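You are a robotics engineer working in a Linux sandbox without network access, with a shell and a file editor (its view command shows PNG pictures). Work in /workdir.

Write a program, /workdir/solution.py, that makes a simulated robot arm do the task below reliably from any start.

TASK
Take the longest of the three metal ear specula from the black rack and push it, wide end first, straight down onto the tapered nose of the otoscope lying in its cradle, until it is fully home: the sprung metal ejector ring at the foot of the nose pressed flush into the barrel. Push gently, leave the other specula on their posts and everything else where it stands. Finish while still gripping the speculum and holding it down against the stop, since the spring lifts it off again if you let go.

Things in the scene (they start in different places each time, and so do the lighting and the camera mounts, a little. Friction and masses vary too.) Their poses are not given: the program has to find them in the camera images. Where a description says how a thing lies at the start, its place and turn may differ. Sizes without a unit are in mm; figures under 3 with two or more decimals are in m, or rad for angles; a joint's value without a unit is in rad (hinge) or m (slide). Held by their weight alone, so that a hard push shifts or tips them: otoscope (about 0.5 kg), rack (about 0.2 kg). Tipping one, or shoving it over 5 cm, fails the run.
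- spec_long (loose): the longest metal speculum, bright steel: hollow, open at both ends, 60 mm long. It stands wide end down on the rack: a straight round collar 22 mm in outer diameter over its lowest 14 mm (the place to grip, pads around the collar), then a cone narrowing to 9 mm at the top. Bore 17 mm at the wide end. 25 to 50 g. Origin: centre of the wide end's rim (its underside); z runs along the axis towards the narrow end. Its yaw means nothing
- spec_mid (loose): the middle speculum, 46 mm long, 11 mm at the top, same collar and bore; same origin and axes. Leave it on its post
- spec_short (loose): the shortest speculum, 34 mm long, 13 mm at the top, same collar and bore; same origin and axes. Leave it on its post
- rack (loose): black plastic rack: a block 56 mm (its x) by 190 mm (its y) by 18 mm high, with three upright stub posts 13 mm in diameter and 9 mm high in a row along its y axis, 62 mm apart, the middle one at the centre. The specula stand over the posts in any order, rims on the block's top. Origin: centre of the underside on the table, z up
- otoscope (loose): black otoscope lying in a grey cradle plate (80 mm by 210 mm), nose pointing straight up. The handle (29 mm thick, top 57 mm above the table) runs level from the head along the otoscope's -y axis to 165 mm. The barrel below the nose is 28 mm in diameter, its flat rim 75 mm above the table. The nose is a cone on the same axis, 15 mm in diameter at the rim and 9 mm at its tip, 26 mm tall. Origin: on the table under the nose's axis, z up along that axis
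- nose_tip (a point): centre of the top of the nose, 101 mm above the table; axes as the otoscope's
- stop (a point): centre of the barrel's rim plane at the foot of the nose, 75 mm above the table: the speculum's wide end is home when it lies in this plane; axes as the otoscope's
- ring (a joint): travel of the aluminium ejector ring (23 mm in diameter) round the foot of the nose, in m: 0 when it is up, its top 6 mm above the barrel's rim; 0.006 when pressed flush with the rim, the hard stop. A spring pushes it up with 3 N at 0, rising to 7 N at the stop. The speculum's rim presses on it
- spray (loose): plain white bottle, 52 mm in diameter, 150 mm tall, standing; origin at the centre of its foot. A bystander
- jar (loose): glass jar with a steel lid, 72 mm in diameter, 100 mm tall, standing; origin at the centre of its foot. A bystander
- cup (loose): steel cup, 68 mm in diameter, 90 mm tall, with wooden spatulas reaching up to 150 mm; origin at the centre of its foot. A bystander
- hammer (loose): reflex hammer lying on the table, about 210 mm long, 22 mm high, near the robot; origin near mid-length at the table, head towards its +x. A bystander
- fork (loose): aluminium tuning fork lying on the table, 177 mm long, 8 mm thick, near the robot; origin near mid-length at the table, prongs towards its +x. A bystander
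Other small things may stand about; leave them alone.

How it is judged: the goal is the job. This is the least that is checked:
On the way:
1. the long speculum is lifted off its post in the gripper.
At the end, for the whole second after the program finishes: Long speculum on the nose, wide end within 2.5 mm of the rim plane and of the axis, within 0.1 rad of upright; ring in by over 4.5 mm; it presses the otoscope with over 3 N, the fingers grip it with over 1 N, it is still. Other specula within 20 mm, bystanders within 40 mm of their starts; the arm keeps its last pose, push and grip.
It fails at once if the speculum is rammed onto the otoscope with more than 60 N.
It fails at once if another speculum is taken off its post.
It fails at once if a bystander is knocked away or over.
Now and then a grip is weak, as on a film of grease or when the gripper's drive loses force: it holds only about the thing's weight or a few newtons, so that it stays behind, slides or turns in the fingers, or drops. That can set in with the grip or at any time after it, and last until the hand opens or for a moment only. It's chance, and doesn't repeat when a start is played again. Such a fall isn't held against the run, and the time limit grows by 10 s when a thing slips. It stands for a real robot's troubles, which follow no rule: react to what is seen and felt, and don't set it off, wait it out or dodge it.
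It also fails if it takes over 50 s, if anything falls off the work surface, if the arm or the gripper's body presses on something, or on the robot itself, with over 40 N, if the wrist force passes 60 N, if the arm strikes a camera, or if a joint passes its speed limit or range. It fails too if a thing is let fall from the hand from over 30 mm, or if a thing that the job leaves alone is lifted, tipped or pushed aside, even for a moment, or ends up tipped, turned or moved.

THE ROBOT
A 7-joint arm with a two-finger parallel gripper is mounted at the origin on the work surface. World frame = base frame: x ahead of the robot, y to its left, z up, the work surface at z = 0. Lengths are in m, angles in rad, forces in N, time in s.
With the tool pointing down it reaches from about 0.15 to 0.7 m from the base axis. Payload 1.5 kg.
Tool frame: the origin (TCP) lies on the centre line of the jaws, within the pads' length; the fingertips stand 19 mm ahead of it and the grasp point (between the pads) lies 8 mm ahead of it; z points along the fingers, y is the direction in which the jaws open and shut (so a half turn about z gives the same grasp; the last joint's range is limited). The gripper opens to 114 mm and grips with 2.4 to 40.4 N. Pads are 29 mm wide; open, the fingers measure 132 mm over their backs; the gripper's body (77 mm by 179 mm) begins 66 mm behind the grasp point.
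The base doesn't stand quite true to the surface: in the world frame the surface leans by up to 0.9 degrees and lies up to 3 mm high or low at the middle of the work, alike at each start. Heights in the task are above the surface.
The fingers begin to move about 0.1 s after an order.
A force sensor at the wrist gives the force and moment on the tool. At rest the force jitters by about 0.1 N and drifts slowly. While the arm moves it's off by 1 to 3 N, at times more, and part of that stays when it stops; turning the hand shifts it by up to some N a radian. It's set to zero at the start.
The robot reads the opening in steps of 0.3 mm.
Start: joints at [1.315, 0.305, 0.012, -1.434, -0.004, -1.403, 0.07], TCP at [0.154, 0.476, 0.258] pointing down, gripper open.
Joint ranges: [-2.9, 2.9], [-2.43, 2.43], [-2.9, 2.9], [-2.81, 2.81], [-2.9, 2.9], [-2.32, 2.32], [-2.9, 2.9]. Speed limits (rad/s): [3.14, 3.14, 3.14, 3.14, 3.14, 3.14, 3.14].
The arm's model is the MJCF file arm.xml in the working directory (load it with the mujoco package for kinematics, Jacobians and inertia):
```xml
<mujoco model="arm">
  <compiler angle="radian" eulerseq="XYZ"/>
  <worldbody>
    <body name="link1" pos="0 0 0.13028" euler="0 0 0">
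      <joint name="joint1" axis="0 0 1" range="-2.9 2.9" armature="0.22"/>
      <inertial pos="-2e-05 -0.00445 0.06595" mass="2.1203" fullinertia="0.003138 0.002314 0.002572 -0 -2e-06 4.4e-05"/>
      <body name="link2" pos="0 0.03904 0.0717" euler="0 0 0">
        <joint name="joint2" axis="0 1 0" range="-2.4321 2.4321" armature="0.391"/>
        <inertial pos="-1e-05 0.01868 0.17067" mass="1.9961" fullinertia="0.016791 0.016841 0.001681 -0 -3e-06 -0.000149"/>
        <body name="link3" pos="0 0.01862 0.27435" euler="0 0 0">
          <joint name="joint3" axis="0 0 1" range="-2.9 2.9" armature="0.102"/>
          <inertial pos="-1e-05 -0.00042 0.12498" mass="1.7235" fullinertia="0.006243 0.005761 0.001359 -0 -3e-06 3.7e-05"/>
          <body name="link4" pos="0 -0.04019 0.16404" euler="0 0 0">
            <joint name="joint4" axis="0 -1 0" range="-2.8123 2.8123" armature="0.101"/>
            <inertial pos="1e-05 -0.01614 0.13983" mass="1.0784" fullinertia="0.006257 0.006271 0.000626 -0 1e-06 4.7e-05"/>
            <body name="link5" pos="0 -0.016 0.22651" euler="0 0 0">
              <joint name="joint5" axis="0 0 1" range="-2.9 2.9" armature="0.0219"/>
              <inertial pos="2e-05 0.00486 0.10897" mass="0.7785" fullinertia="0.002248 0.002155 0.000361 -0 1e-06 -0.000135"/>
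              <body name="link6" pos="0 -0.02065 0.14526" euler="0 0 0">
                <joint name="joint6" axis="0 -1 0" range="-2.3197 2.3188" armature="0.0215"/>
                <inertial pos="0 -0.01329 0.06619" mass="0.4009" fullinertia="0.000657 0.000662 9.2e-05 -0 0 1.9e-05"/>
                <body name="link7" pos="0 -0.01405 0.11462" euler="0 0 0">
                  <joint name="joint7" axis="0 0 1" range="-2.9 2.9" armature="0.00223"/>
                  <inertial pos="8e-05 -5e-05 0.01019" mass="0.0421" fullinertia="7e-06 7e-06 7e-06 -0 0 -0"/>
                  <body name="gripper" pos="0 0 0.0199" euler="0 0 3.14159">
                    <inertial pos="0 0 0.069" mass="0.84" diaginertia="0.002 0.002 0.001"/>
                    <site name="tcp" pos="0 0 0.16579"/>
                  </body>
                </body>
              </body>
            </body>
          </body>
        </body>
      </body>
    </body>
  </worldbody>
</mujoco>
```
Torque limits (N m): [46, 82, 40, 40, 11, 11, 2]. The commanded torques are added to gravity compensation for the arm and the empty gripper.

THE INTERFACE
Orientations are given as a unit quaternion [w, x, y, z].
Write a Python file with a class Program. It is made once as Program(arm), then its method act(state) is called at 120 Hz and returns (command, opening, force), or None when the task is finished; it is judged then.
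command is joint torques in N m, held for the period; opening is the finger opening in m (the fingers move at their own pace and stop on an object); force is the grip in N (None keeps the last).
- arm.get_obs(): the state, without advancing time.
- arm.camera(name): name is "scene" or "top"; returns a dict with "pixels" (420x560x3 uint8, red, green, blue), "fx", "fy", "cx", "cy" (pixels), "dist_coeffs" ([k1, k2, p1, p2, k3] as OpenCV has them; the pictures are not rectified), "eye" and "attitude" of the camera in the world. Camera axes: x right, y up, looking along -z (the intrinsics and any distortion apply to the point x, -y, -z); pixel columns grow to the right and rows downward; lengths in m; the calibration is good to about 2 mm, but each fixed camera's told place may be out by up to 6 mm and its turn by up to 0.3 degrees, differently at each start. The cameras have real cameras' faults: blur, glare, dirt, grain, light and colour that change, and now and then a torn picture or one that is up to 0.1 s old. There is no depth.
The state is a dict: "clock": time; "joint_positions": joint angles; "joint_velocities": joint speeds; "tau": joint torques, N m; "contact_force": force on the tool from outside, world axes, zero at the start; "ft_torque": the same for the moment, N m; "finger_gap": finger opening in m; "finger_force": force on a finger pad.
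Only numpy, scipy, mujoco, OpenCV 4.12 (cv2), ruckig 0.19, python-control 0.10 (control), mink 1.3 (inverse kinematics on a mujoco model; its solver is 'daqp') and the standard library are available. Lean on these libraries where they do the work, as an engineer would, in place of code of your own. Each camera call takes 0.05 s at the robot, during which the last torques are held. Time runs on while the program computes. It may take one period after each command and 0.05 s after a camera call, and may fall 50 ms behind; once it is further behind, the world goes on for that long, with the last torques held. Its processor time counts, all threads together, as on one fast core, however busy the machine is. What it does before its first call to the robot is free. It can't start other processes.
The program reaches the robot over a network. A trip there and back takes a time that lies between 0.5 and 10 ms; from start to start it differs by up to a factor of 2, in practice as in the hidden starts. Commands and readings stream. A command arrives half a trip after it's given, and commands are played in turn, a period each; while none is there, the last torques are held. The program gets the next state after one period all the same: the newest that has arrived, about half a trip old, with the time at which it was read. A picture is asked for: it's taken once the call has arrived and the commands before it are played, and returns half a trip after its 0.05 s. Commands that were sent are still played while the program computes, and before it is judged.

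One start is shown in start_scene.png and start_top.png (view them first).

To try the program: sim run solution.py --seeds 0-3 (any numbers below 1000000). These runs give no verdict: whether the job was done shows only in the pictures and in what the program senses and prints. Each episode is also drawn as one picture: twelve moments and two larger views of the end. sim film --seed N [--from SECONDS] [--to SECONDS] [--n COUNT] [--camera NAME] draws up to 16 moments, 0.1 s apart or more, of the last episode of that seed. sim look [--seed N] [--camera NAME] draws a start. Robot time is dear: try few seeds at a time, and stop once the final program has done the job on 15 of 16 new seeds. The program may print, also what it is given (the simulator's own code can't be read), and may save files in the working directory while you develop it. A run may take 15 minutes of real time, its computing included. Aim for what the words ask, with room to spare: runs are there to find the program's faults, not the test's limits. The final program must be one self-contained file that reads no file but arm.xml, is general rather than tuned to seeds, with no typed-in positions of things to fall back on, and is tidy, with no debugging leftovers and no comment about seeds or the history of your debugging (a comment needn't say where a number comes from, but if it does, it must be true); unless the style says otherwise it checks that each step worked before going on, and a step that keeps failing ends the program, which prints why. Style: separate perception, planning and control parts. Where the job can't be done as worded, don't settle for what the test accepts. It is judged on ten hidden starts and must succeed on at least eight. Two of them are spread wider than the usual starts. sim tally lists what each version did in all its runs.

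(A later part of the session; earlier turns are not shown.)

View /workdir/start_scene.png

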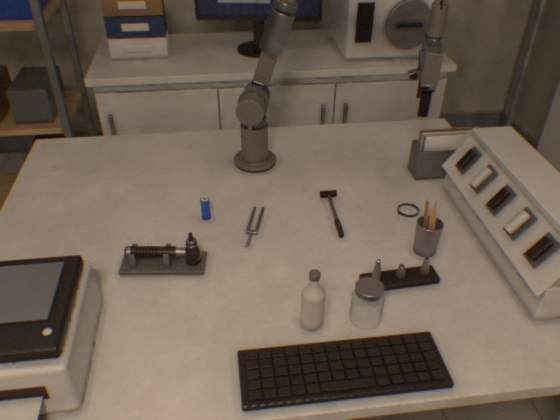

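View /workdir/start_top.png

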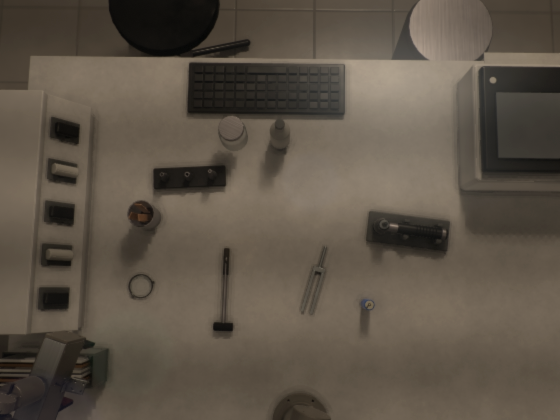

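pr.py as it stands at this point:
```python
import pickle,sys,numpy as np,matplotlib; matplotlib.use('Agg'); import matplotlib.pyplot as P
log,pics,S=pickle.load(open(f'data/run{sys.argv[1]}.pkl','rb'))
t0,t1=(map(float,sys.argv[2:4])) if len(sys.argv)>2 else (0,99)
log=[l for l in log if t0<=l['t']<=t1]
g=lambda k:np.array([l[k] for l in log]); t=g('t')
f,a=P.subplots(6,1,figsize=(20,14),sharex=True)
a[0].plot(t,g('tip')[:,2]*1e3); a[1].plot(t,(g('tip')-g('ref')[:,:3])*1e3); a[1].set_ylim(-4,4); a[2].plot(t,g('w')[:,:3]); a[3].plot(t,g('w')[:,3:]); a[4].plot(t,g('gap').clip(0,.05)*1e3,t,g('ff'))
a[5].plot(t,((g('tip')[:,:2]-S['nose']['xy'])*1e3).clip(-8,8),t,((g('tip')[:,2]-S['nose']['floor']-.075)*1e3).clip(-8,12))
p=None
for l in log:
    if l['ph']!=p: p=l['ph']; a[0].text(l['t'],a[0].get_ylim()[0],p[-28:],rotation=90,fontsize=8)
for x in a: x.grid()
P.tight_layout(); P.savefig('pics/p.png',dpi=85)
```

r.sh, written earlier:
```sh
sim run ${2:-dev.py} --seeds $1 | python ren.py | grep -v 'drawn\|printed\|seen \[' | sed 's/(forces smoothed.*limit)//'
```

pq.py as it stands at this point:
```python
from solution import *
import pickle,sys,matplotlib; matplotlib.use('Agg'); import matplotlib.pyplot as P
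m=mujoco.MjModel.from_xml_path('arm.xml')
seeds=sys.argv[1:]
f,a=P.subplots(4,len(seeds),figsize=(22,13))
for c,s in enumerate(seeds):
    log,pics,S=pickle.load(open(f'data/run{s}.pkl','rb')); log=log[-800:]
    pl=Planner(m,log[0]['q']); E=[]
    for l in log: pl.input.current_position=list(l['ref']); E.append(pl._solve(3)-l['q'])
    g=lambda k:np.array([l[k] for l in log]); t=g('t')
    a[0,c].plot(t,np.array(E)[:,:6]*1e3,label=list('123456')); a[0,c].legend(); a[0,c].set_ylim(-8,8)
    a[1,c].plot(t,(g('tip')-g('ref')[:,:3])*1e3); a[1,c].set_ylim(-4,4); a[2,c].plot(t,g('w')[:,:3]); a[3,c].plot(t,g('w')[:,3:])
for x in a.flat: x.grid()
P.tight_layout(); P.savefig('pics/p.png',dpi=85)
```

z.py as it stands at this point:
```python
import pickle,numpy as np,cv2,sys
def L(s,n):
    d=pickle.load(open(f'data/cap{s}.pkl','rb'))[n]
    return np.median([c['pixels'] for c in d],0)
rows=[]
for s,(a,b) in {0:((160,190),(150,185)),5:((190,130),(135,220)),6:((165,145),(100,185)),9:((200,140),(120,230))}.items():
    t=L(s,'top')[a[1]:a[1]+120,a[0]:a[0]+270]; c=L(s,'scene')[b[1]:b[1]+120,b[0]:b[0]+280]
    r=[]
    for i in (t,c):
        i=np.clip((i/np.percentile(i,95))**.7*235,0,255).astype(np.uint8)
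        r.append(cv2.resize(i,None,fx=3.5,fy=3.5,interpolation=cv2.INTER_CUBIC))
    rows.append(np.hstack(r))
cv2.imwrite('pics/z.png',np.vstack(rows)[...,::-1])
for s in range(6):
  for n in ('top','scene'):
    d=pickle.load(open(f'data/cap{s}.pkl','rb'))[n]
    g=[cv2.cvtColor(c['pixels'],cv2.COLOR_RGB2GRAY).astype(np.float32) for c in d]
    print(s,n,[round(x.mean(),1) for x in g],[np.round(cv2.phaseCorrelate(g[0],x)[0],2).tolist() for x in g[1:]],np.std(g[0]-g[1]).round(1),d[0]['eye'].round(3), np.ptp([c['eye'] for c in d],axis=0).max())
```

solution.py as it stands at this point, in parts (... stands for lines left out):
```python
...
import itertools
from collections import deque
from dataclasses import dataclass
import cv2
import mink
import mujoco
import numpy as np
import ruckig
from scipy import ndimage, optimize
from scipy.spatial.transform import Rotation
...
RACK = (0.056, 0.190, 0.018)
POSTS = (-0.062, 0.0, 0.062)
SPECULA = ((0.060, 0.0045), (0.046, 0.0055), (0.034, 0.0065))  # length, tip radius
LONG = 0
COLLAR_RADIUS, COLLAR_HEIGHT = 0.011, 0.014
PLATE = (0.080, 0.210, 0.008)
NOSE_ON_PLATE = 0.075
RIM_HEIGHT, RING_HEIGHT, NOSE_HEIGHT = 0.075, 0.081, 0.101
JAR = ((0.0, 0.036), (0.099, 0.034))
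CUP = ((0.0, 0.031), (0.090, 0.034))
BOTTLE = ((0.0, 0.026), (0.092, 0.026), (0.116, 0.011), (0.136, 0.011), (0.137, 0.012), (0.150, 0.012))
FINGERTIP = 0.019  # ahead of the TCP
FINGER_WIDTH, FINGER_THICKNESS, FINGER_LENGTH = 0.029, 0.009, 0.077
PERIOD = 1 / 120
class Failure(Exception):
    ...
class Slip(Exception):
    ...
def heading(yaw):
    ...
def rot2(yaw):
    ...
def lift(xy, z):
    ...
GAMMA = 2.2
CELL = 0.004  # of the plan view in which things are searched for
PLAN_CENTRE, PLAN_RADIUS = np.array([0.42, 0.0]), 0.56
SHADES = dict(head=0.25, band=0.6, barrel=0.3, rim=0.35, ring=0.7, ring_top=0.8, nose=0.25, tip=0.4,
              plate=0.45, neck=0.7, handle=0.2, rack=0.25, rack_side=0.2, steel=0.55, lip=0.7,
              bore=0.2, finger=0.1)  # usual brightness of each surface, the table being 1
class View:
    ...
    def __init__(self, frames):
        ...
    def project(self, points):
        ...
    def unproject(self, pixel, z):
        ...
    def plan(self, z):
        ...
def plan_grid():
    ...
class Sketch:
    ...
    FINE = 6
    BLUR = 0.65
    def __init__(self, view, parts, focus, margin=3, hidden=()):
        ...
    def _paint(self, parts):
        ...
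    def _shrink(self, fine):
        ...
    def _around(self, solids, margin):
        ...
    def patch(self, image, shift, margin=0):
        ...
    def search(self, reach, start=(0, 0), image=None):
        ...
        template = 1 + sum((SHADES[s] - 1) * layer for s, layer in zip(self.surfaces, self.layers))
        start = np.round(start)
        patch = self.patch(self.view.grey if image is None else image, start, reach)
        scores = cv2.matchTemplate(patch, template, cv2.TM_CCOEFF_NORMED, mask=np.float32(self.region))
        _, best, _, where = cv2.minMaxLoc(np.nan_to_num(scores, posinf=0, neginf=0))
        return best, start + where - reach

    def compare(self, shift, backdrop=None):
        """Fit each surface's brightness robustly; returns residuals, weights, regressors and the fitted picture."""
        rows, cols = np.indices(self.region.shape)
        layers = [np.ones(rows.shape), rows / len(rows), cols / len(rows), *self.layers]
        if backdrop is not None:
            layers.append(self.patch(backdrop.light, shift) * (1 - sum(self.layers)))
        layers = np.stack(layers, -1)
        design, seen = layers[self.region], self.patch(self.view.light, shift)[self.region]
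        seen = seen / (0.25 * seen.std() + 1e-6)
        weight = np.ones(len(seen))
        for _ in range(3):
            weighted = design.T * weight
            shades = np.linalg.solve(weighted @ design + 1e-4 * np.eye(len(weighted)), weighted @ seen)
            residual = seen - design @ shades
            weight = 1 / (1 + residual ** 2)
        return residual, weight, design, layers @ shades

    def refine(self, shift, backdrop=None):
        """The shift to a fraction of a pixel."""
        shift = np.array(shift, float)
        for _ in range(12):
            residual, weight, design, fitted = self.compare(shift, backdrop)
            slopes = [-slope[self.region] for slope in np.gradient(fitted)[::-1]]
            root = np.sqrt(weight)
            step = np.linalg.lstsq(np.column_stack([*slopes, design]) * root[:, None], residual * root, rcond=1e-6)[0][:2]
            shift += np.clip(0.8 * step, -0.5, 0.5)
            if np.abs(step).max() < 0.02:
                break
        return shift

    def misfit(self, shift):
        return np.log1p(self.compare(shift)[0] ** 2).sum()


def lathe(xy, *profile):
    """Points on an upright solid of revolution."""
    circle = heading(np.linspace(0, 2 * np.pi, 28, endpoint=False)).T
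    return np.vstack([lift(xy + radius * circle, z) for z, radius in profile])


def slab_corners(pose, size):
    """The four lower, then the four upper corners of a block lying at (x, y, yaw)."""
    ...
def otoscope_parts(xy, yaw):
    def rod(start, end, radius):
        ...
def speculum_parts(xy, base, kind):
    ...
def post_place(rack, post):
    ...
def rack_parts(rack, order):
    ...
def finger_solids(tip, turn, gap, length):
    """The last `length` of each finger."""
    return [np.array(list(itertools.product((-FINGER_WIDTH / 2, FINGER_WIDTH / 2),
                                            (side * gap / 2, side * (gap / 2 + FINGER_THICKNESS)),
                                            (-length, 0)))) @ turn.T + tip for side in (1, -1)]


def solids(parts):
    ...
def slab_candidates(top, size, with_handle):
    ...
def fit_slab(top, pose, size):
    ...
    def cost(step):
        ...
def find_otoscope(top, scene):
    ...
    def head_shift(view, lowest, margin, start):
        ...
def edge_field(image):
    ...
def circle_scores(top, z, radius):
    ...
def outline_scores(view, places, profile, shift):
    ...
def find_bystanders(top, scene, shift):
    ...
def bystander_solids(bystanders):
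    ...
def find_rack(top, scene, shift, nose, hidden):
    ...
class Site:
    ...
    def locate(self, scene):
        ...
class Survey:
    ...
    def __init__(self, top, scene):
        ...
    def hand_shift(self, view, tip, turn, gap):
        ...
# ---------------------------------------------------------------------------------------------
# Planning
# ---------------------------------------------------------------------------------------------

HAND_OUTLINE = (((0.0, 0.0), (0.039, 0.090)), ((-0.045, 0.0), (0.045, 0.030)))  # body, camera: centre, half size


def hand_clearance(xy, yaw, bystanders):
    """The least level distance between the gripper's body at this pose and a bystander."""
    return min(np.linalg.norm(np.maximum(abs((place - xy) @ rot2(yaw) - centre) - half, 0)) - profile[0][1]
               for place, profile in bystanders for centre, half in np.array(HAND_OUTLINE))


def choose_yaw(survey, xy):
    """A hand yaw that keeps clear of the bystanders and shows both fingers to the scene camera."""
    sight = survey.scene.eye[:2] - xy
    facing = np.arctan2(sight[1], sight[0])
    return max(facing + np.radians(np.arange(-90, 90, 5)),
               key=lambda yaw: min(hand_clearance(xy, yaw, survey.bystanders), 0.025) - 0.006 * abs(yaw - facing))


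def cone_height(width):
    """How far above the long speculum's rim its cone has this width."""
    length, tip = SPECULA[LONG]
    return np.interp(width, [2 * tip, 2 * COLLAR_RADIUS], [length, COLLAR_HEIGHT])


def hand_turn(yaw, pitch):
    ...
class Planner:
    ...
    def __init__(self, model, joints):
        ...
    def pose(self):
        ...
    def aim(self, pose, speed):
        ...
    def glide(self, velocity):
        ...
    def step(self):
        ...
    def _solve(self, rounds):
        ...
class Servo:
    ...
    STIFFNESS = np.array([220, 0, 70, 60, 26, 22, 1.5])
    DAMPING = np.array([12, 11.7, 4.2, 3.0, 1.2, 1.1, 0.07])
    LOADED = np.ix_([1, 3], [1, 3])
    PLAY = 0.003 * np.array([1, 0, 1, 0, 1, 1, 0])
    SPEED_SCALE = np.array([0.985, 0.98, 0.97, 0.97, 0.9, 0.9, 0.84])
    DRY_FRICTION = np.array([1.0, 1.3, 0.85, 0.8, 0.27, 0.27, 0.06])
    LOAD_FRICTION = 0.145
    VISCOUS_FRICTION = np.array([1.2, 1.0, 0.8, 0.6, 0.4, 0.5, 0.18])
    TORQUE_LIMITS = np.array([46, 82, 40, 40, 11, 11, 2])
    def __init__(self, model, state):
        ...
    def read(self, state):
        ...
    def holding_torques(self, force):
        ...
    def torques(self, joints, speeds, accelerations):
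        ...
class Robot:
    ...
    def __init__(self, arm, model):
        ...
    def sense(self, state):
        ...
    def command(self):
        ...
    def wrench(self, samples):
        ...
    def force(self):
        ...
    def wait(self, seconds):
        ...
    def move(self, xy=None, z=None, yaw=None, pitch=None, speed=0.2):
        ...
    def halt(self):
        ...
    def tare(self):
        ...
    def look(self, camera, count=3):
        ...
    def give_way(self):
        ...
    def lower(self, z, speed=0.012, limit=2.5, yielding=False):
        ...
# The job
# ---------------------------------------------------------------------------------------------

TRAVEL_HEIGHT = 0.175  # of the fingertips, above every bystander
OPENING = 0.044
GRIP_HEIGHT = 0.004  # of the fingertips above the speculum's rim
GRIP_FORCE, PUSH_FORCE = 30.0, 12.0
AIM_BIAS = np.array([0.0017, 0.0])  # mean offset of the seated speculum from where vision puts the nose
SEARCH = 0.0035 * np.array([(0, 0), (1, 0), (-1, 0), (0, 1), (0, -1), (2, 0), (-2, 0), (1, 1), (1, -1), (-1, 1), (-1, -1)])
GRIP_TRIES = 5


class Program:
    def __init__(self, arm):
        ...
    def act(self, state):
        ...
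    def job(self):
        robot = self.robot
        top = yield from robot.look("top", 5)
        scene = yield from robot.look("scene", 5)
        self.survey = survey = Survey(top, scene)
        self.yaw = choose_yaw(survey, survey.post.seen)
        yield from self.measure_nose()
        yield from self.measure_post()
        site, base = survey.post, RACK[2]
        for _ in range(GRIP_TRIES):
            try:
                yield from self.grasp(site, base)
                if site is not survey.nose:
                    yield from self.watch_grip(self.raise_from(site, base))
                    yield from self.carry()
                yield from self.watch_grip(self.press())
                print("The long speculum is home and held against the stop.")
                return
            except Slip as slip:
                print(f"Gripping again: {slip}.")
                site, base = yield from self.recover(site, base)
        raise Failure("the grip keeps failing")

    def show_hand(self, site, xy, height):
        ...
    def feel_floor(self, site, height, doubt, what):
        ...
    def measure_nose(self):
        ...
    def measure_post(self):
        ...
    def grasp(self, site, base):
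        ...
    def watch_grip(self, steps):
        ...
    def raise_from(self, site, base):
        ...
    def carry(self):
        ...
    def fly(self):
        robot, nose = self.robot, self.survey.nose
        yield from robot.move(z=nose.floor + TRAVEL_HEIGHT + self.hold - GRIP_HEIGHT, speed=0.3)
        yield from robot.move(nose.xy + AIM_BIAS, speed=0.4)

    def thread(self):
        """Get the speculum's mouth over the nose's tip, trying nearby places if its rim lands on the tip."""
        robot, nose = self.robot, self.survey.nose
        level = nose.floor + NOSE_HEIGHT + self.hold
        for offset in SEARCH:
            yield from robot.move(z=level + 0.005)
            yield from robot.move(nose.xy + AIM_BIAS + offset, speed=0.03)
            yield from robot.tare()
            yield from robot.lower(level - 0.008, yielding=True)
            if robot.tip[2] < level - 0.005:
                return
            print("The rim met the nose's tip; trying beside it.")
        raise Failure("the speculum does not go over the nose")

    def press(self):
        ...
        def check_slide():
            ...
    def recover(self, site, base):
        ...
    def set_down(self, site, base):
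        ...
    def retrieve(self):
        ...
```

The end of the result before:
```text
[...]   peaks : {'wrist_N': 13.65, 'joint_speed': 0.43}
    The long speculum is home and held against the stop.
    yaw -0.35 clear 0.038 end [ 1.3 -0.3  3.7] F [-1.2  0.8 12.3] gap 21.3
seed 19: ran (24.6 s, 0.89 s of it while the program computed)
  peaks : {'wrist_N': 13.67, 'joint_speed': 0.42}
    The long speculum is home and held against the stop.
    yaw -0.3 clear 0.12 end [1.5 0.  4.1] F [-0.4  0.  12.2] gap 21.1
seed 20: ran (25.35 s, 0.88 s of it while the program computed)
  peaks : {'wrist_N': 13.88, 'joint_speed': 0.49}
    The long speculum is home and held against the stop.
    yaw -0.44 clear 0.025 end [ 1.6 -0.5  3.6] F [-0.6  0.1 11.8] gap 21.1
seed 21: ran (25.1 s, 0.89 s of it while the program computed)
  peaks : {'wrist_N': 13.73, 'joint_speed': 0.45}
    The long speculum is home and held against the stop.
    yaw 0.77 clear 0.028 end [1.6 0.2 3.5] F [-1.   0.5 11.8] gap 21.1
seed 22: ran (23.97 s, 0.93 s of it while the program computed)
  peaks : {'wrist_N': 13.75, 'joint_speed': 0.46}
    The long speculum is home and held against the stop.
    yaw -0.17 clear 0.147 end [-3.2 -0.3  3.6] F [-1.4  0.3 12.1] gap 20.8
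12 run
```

```bash
cd /workdir; python pq.py 22 21 12 11; cat > t5.py <<'E'
from solution import *
import solution,pickle,dbg,sys
m=mujoco.MjModel.from_xml_path('arm.xml')
items=[]
orig=Sketch.refine
def spy(s,sh,b=None):
    r=orig(s,sh,b); spy.last.append((s,r,b)); return r
Sketch.refine=spy
tiles=[]
for s in map(int,sys.argv[1:]):
    log,pics,S=pickle.load(open(f'data/run{s}.pkl','rb')); spy.last=[]
    sv=Survey(View([p[2] for p in pics[:5]]),View([p[2] for p in pics[5:10]]))
    row=[spy.last[1]]; out=[]
    for k in (10,13):
        st=pics[k+2][1]; tip,turn=Servo(m,st).read(st); v=View([p[2] for p in pics[k:k+3]])
        out.append(sv.hand_shift(v,tip,turn,st['finger_gap'])); row.append(spy.last[-1])
    n,p=S['nose'],S['post']
    print(s,'dn',((n['xy']-n['seen'])*1e3).round(1),'dd',((p['xy']-p['seen']-n['xy']+n['seen'])*1e3).round(1),'hand diff',(out[1]-out[0]).round(2),'end',((log[-1]['tip'][:2]-n['xy'])*1e3).round(1))
    items+=row
T=[]
for sk,sh,b in items:
    p=sk.patch(sk.view.light,sh); fit=sk.compare(sh,b)[3]*(0.25*p[sk.region].std()); mx=np.percentile(p,99)
    t=cv2.resize((np.vstack([p,fit*sk.region])/mx).clip(0,1)**.45,None,fx=5,fy=5,interpolation=cv2.INTER_NEAREST)[:380,:210]; T.append(np.pad(t,((0,380-t.shape[0]),(0,210-t.shape[1]))))
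while len(T)%9: T.append(T[0]*0)
cv2.imwrite('pics/z.png',(np.vstack([np.hstack(T[i:i+9]) for i in range(0,len(T),9)])*255).astype(np.uint8))
E
python t5.py 22 21 20 19 18 17 16 15 14 13 12 11
```

View /workdir/pics/z.png

View /workdir/pics/p.png

```text
22 dn [7.8 2.8] dd [-3.7 -1.6] hand diff [0.03 0.98] end [-3.2 -0.3]
21 dn [-3.  -6.4] dd [ 1.1 -0. ] hand diff [ 0.15 -0.49] end [1.6 0.2]
20 dn [3.2 6. ] dd [ 2.2 -0.8] hand diff [-0.08  0.5 ] end [ 1.6 -0.5]
19 dn [-1.8 -6.5] dd [2.2 0.4] hand diff [-0.18  0.01] end [1.5 0. ]
18 dn [ 2.2 -4. ] dd [-0.2  0.9] hand diff [0.04 0.12] end [ 1.3 -0.3]
17 dn [10.3 -7.7] dd [ 0.8 -0.3] hand diff [ 0.26 -0.2 ] end [ 1.5 -0.1]
16 dn [5.2 5.3] dd [0.9 0.1] hand diff [-0.08 -0.26] end [1.4 0. ]
15 dn [ 2.6 -3.4] dd [ 3.7 -1.2] hand diff [ 0.08 -0.25] end [2.  0.1]
14 dn [ 4.7 -5.7] dd [3.  0.4] hand diff [-0.42 -0.14] end [ 1.2 -0.5]
13 dn [-0.7 -4.1] dd [-0.3 -0.3] hand diff [0.03 0.19] end [1.4 0.1]
12 dn [ 3.5 -4. ] dd [-0.7 -0.7] hand diff [0.02 0.37] end [ 1.5 -1.1]
11 dn [ 8.2 -0.2] dd [2.7 0.6] hand diff [-0.44 -0.11] end [1.6 0.1]
```

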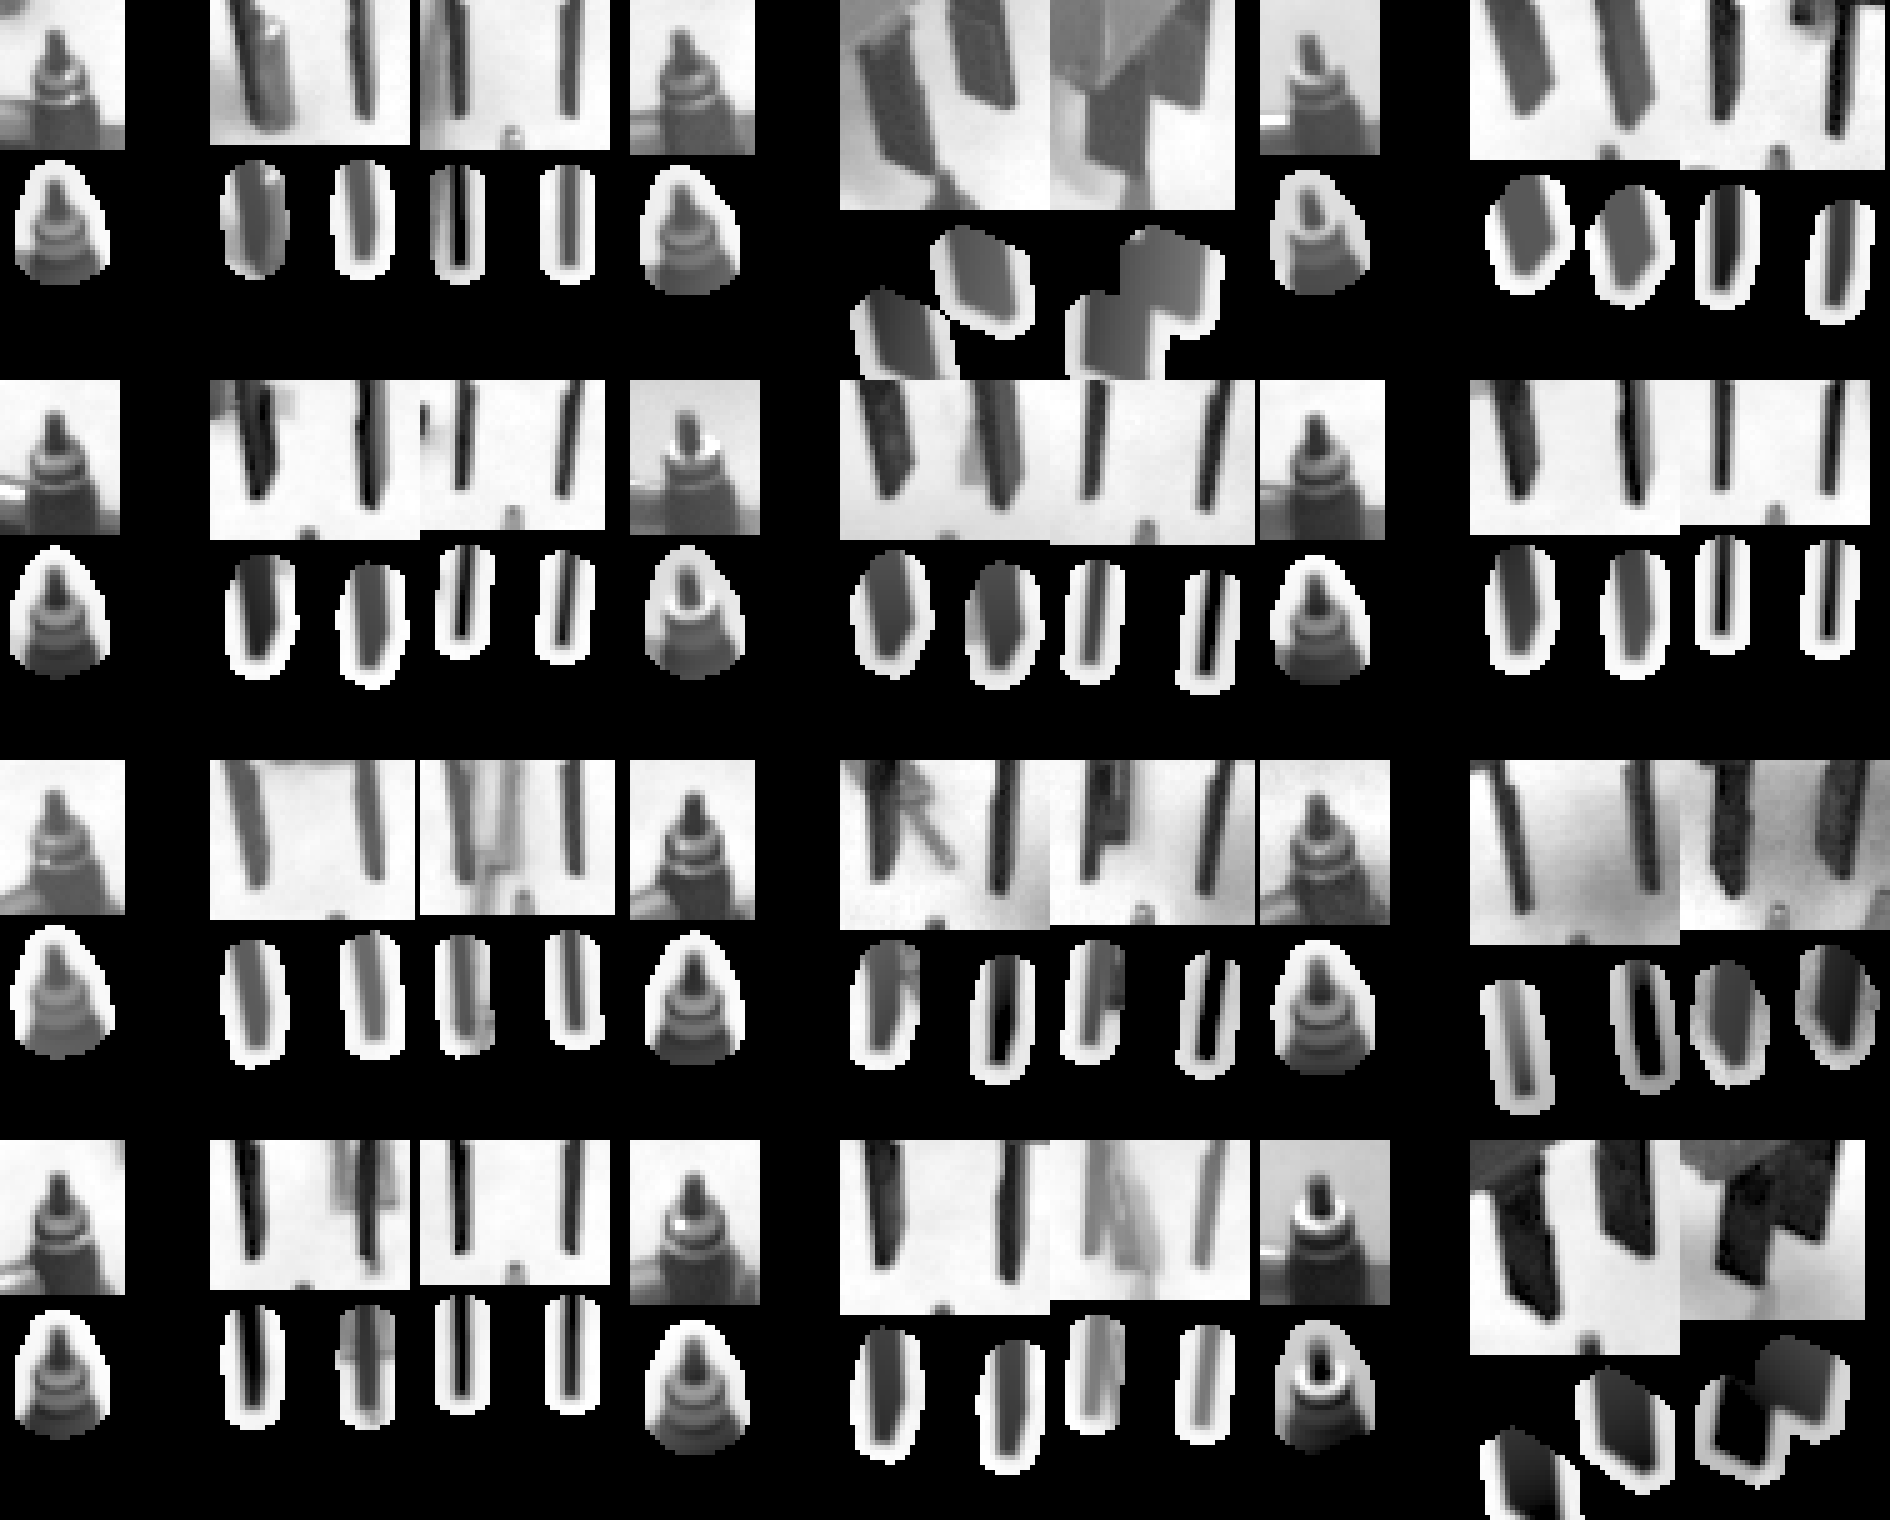

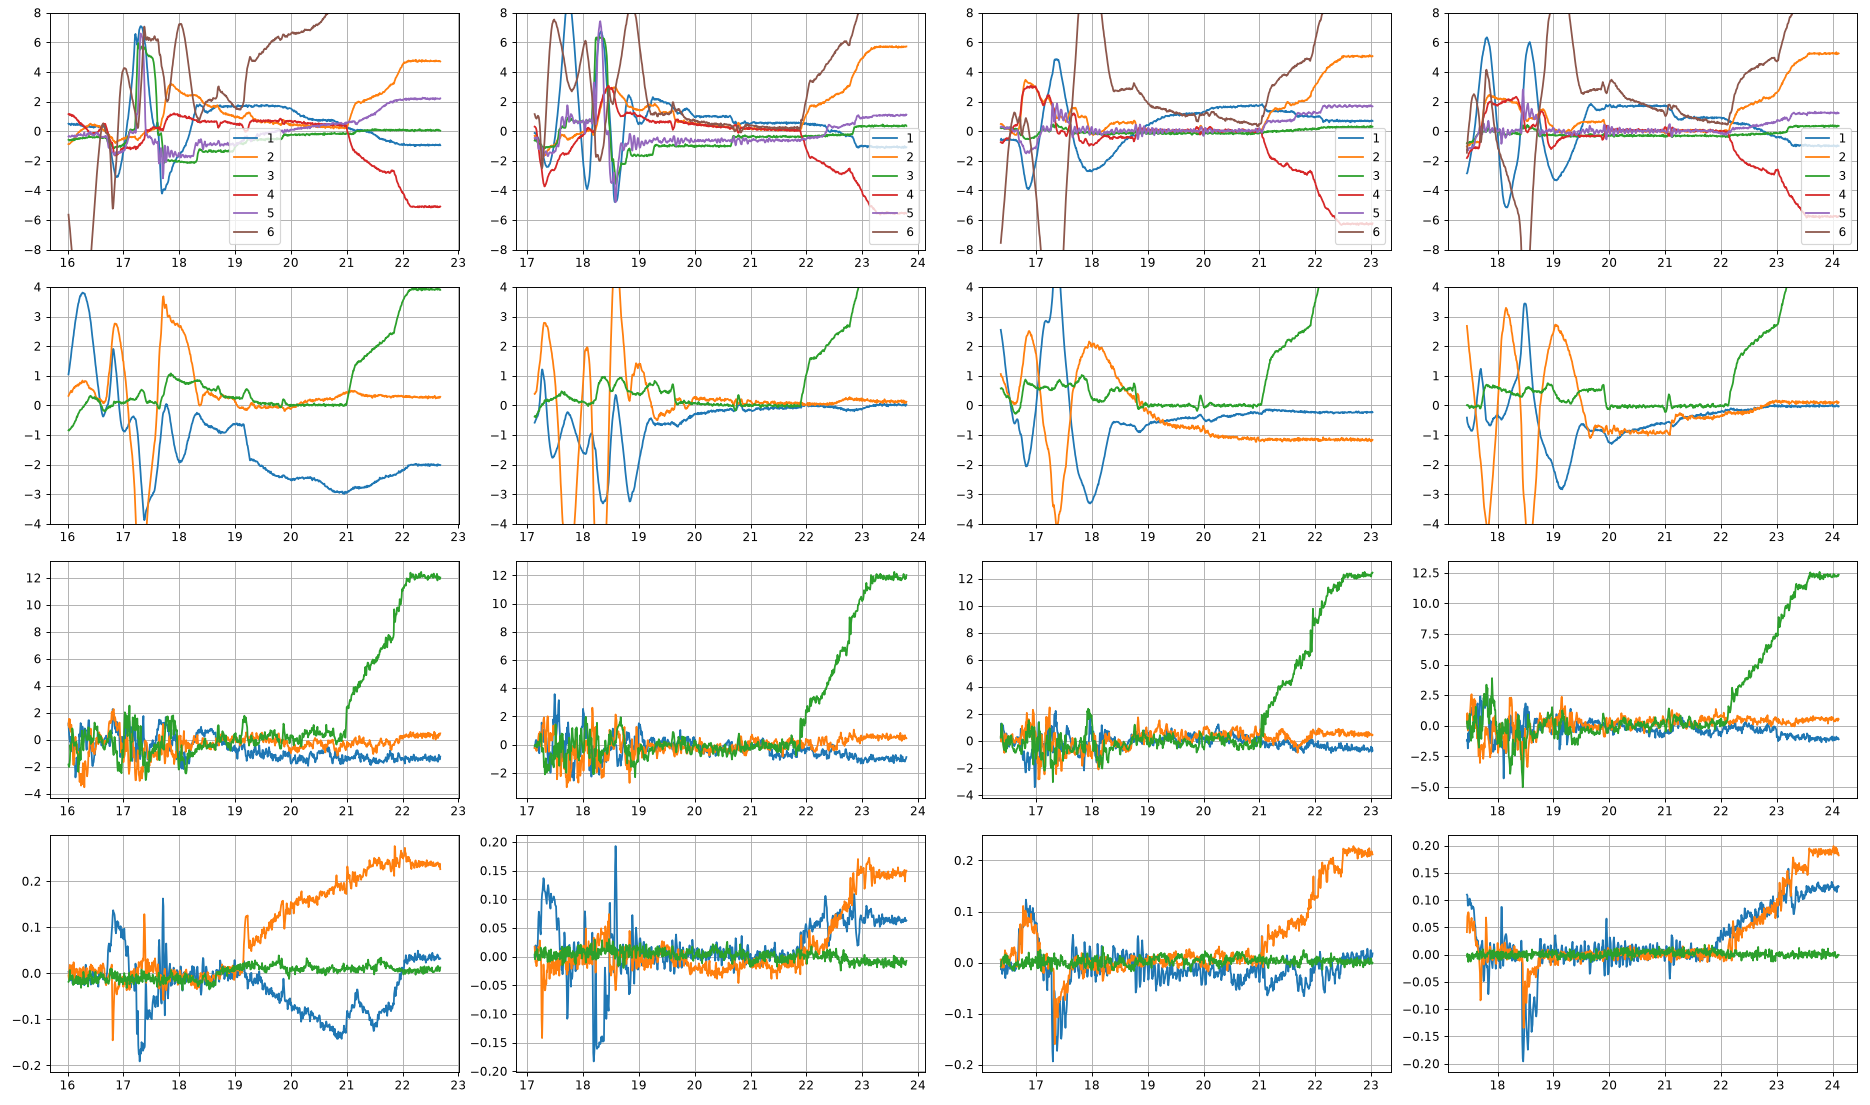

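```bash
cd /workdir; python - <<'E'
s=open('solution.py').read()
i=s.index("    def compare(self"); j=s.index("def lathe")
s=s[:i]+'''    def compare(self, shift, backdrop=None):
        """Fit each surface's brightness robustly, over a plain background or an earlier view.

        Returns the residuals, their weights, the regressors, and how the fit changes as the sketch moves.
        """
        rows, cols = np.indices(self.region.shape)
        behind = np.zeros(rows.shape) if backdrop is None else self.patch(backdrop.light, shift)
        layers = [*self.layers, behind * (1 - sum(self.layers)), np.ones(rows.shape), rows / len(rows), cols / len(rows)]
        design, seen = np.stack(layers, -1)[self.region], self.patch(self.view.light, shift)[self.region]
        seen = seen / (0.25 * seen.std() + 1e-6)
        weight = np.ones(len(seen))
        for _ in range(3):
            weighted = design.T * weight
            shades = np.linalg.solve(weighted @ design + 1e-4 * np.eye(len(weighted)), weighted @ seen)
            residual = seen - design @ shades
            weight = 1 / (1 + residual ** 2)
        background = shades[len(self.layers)] * behind
        slopes = sum((background - shade) * np.array(np.gradient(layer)) for shade, layer in zip(shades, self.layers))
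        return residual, weight, design, slopes[::-1, self.region].T

    def refine(self, shift, backdrop=None):
        """The shift to a fraction of a pixel."""
        shift = np.array(shift, float)
        for _ in range(15):
            residual, weight, design, slopes = self.compare(shift, backdrop)
            root = np.sqrt(weight)
            step = np.linalg.lstsq(np.hstack([slopes, design]) * root[:, None], residual * root, rcond=1e-6)[0][:2]
            shift += np.clip(0.8 * step, -0.5, 0.5)
            if np.abs(step).max() < 0.02:
                break
        return shift

    def misfit(self, shift):
        return np.log1p(self.compare(shift)[0] ** 2).sum()


'''+s[j:]
open('solution.py','w').write(s)
E
cat > t6.py <<'E'
from solution import *
import solution,pickle,sys
m=mujoco.MjModel.from_xml_path('arm.xml'); D=[]
for s in range(23):
    log,pics,S=pickle.load(open(f'data/run{s}.pkl','rb'))
    sv=Survey(View([p[2] for p in pics[:5]]),View([p[2] for p in pics[5:10]]))
    for k in (10,13):
        st=pics[k+2][1]; tip,turn=Servo(m,st).read(st); v=View([p[2] for p in pics[k:k+3]]); D.append((sv,v,tip,turn,st['finger_gap']))
def ev(W,T,G,L=.03):
    solution.FINGER_WIDTH,solution.FINGER_THICKNESS=W,T; R=[];c=0
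    for sv,v,tip,turn,gap in D:
        gap=gap+G
        sk=Sketch(v,[('finger',x) for x in finger_solids(tip,turn,gap,.077)],finger_solids(tip,turn,gap,L))
        sc,sh=sk.search(12,image=np.exp(np.minimum(v.log-sv.scene.log,.2))); sh=sk.refine(sh,sv.scene); R.append([*sh,sc]); c+=np.log1p(sk.compare(sh,sv.scene)[0]**2).mean()
    R=np.array(R); d=R[1::2,:2]-R[::2,:2]
    print(W,T,G,L,round(c/len(D),3),d.mean(0).round(2),d.std(0).round(2),R[:,2].min().round(2),d[22].round(2)); return d
for a in [(.029,.009,0),(.029,.008,0),(.029,.007,0),(.029,.008,.001),(.029,.007,.001),(.029,.007,.002),(.027,.008,.001),(.029,.008,.001,.012)]: d=ev(*a)
print(d[:,1].round(2))
E
python t6.py
```

```text
0.029 0.009 0 0.03 0.296 [ 0.08 -0.03] [0.26 0.31] 0.84 [-0.05  0.43]
0.029 0.008 0 0.03 0.41 [ 0.08 -0.11] [0.28 0.27] 0.83 [-0.25  0.03]
0.029 0.007 0 0.03 0.589 [ 0.05 -0.09] [0.33 0.28] 0.8 [-0.47 -0.13]
0.029 0.008 0.001 0.03 0.305 [ 0.04 -0.13] [0.25 0.26] 0.86 [-0.06  0.09]
0.029 0.007 0.001 0.03 0.462 [ 0.01 -0.18] [0.26 0.27] 0.84 [-0.27 -0.08]
0.029 0.007 0.002 0.03 0.407 [ 0.05 -0.21] [0.28 0.25] 0.86 [-0.11 -0.07]
0.027 0.008 0.001 0.03 0.318 [ 0.05 -0.15] [0.24 0.26] 0.86 [-0.06 -0.05]
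0.029 0.008 0.001 0.012 0.269 [ 0.04 -0.12] [0.25 0.26] 0.83 [-0.03  0.12]
[-0.07 -0.32 -0.41 -0.12 -0.2  -0.25 -0.67  0.12  0.4  -0.04 -0.29 -0.12
  0.1   0.09 -0.07 -0.43 -0.32 -0.39  0.09 -0.05  0.43 -0.38  0.12]
```

```bash
cd /workdir; python - <<'E'
s=open('solution.py').read()
s=s.replace("(side * gap / 2, side * (gap / 2 + FINGER_THICKNESS))","(side * (gap / 2 + 0.0005), side * (gap / 2 + FINGER_THICKNESS))")
s=s.replace("AIM_BIAS = np.array([0.0017, 0.0])  # mean offset of the seated speculum from where vision puts the nose","AIM_BIAS = np.array([0.0012, 0.0])  # calibrated: mean offset of a seated speculum from the cameras' estimate")
s=s.replace("nose.xy + AIM_BIAS","self.aim")
s=s.replace('''        site, base = survey.post, RACK[2]
''','''        self.aim = choose_aim(survey.nose, survey.post)
        site, base = survey.post, RACK[2]
''')
l=[x for x in s.split('\n') if x.startswith('AIM_BIAS')][0]
s=s.replace(l+'\n','').replace("\n\n\ndef hand_clearance","\n"+l+"\n\n\ndef hand_clearance")
s=s.replace('''def cone_height(''','''def choose_aim(nose, source):
    """Where to hold the hand over the nose. The scene camera is weak in depth (x), so the top camera's
    measure of the way from the speculum to the nose counts there too."""
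    by_top = source.xy + nose.seen - source.seen
    return nose.xy + (by_top - nose.xy) * [0.4, 0.0] + AIM_BIAS


def cone_height(''')
open('solution.py','w').write(s)
E
cat > f_piv.py <<'E'
exec(open('/workdir/dev.py').read())
class Program(Program):
    def job(s):
        R=s.robot
        top = yield from R.look("top", 5); scene = yield from R.look("scene", 5)
        s.survey=sv=Survey(top,scene); s.yaw=choose_yaw(sv,sv.post.seen)
        yield from s.measure_nose(); yield from s.measure_post()
        yield from R.move(sv.post.xy,sv.post.floor+.018+.052,speed=.1)
        R.grip=2.4; R.opening=0; yield from R.wait(.8); print(R.gap)
        yield from R.move(z=.16); yield from R.move((.45,.05),yaw=1.4)
        for p in (0,.4,.8,0):
            yield from R.move(pitch=p); yield from R.look('scene'); print(R.gap,R.squeeze)
E
cat > f_weak.py <<'E'
exec(open('/workdir/dev.py').read())
class Program(Program):
    n=0
    def raise_from(s,*a):
        s.n+=1
        if s.n==1:
            g=super().raise_from(*a)
            s.robot.opening=.0235; yield from s.robot.wait(.2)
            for _ in g:
                if s.robot.tip[2]>.036: s.robot.opening=0; s.robot.grip=2.4
                yield
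            yield from s.robot.wait(.2)
        else:
            yield from super().raise_from(*a); s.robot.grip=2.4; s.held_gap=s.robot.gap
E
bash r.sh 0 f_piv.py; python - <<'E'
from solution import *
import pickle
log,pics,S=pickle.load(open('data/run0.pkl','rb')); T=[]
for k in range(16,len(pics),3):
    v=View([p[2] for p in pics[k:k+3]]); c=v.project([.45,.05,.16]).astype(int); T.append(cv2.resize(v.grey[c[1]-40:c[1]+40,c[0]-40:c[0]+40],None,fx=5,fy=5,interpolation=cv2.INTER_CUBIC))
cv2.imwrite('pics/z.png',(np.hstack(T)*150).clip(0,255).astype(np.uint8))
E
bash r.sh 2 f_weak.py; python pr.py 2 12 50
```

View /workdir/pics/z.png

View /workdir/pics/p.png

```text
seed 0: ran (24.77 s, 0.91 s of it while the program computed)
  peaks : {'wrist_N': 2.34, 'joint_speed': 0.46}
    0.010023
    0.010023 2.350985997228925
    0.010023 2.353042753511545
    0.010023 2.3551411435454384
    0.010023 2.3508535247947293
    yaw -0.31 clear 0.124 end [-42.  123.8  85.3] F [-3.9  4.2  0.1] gap 10.0
1 run
seed 2: ran (32.27 s, 0.93 s of it while the program computed)
  peaks : {'wrist_N': 13.83, 'joint_speed': 0.44}
    Gripping again: the speculum slid down in the fingers.
    Gripping again: the speculum slid up in the fingers.
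    The long speculum is home and held against the stop.
    yaw -0.19 clear 0.122 end [-0.3  0.   3.5] F [-0.9  0.2 11.6] gap 21.3
1 run
```

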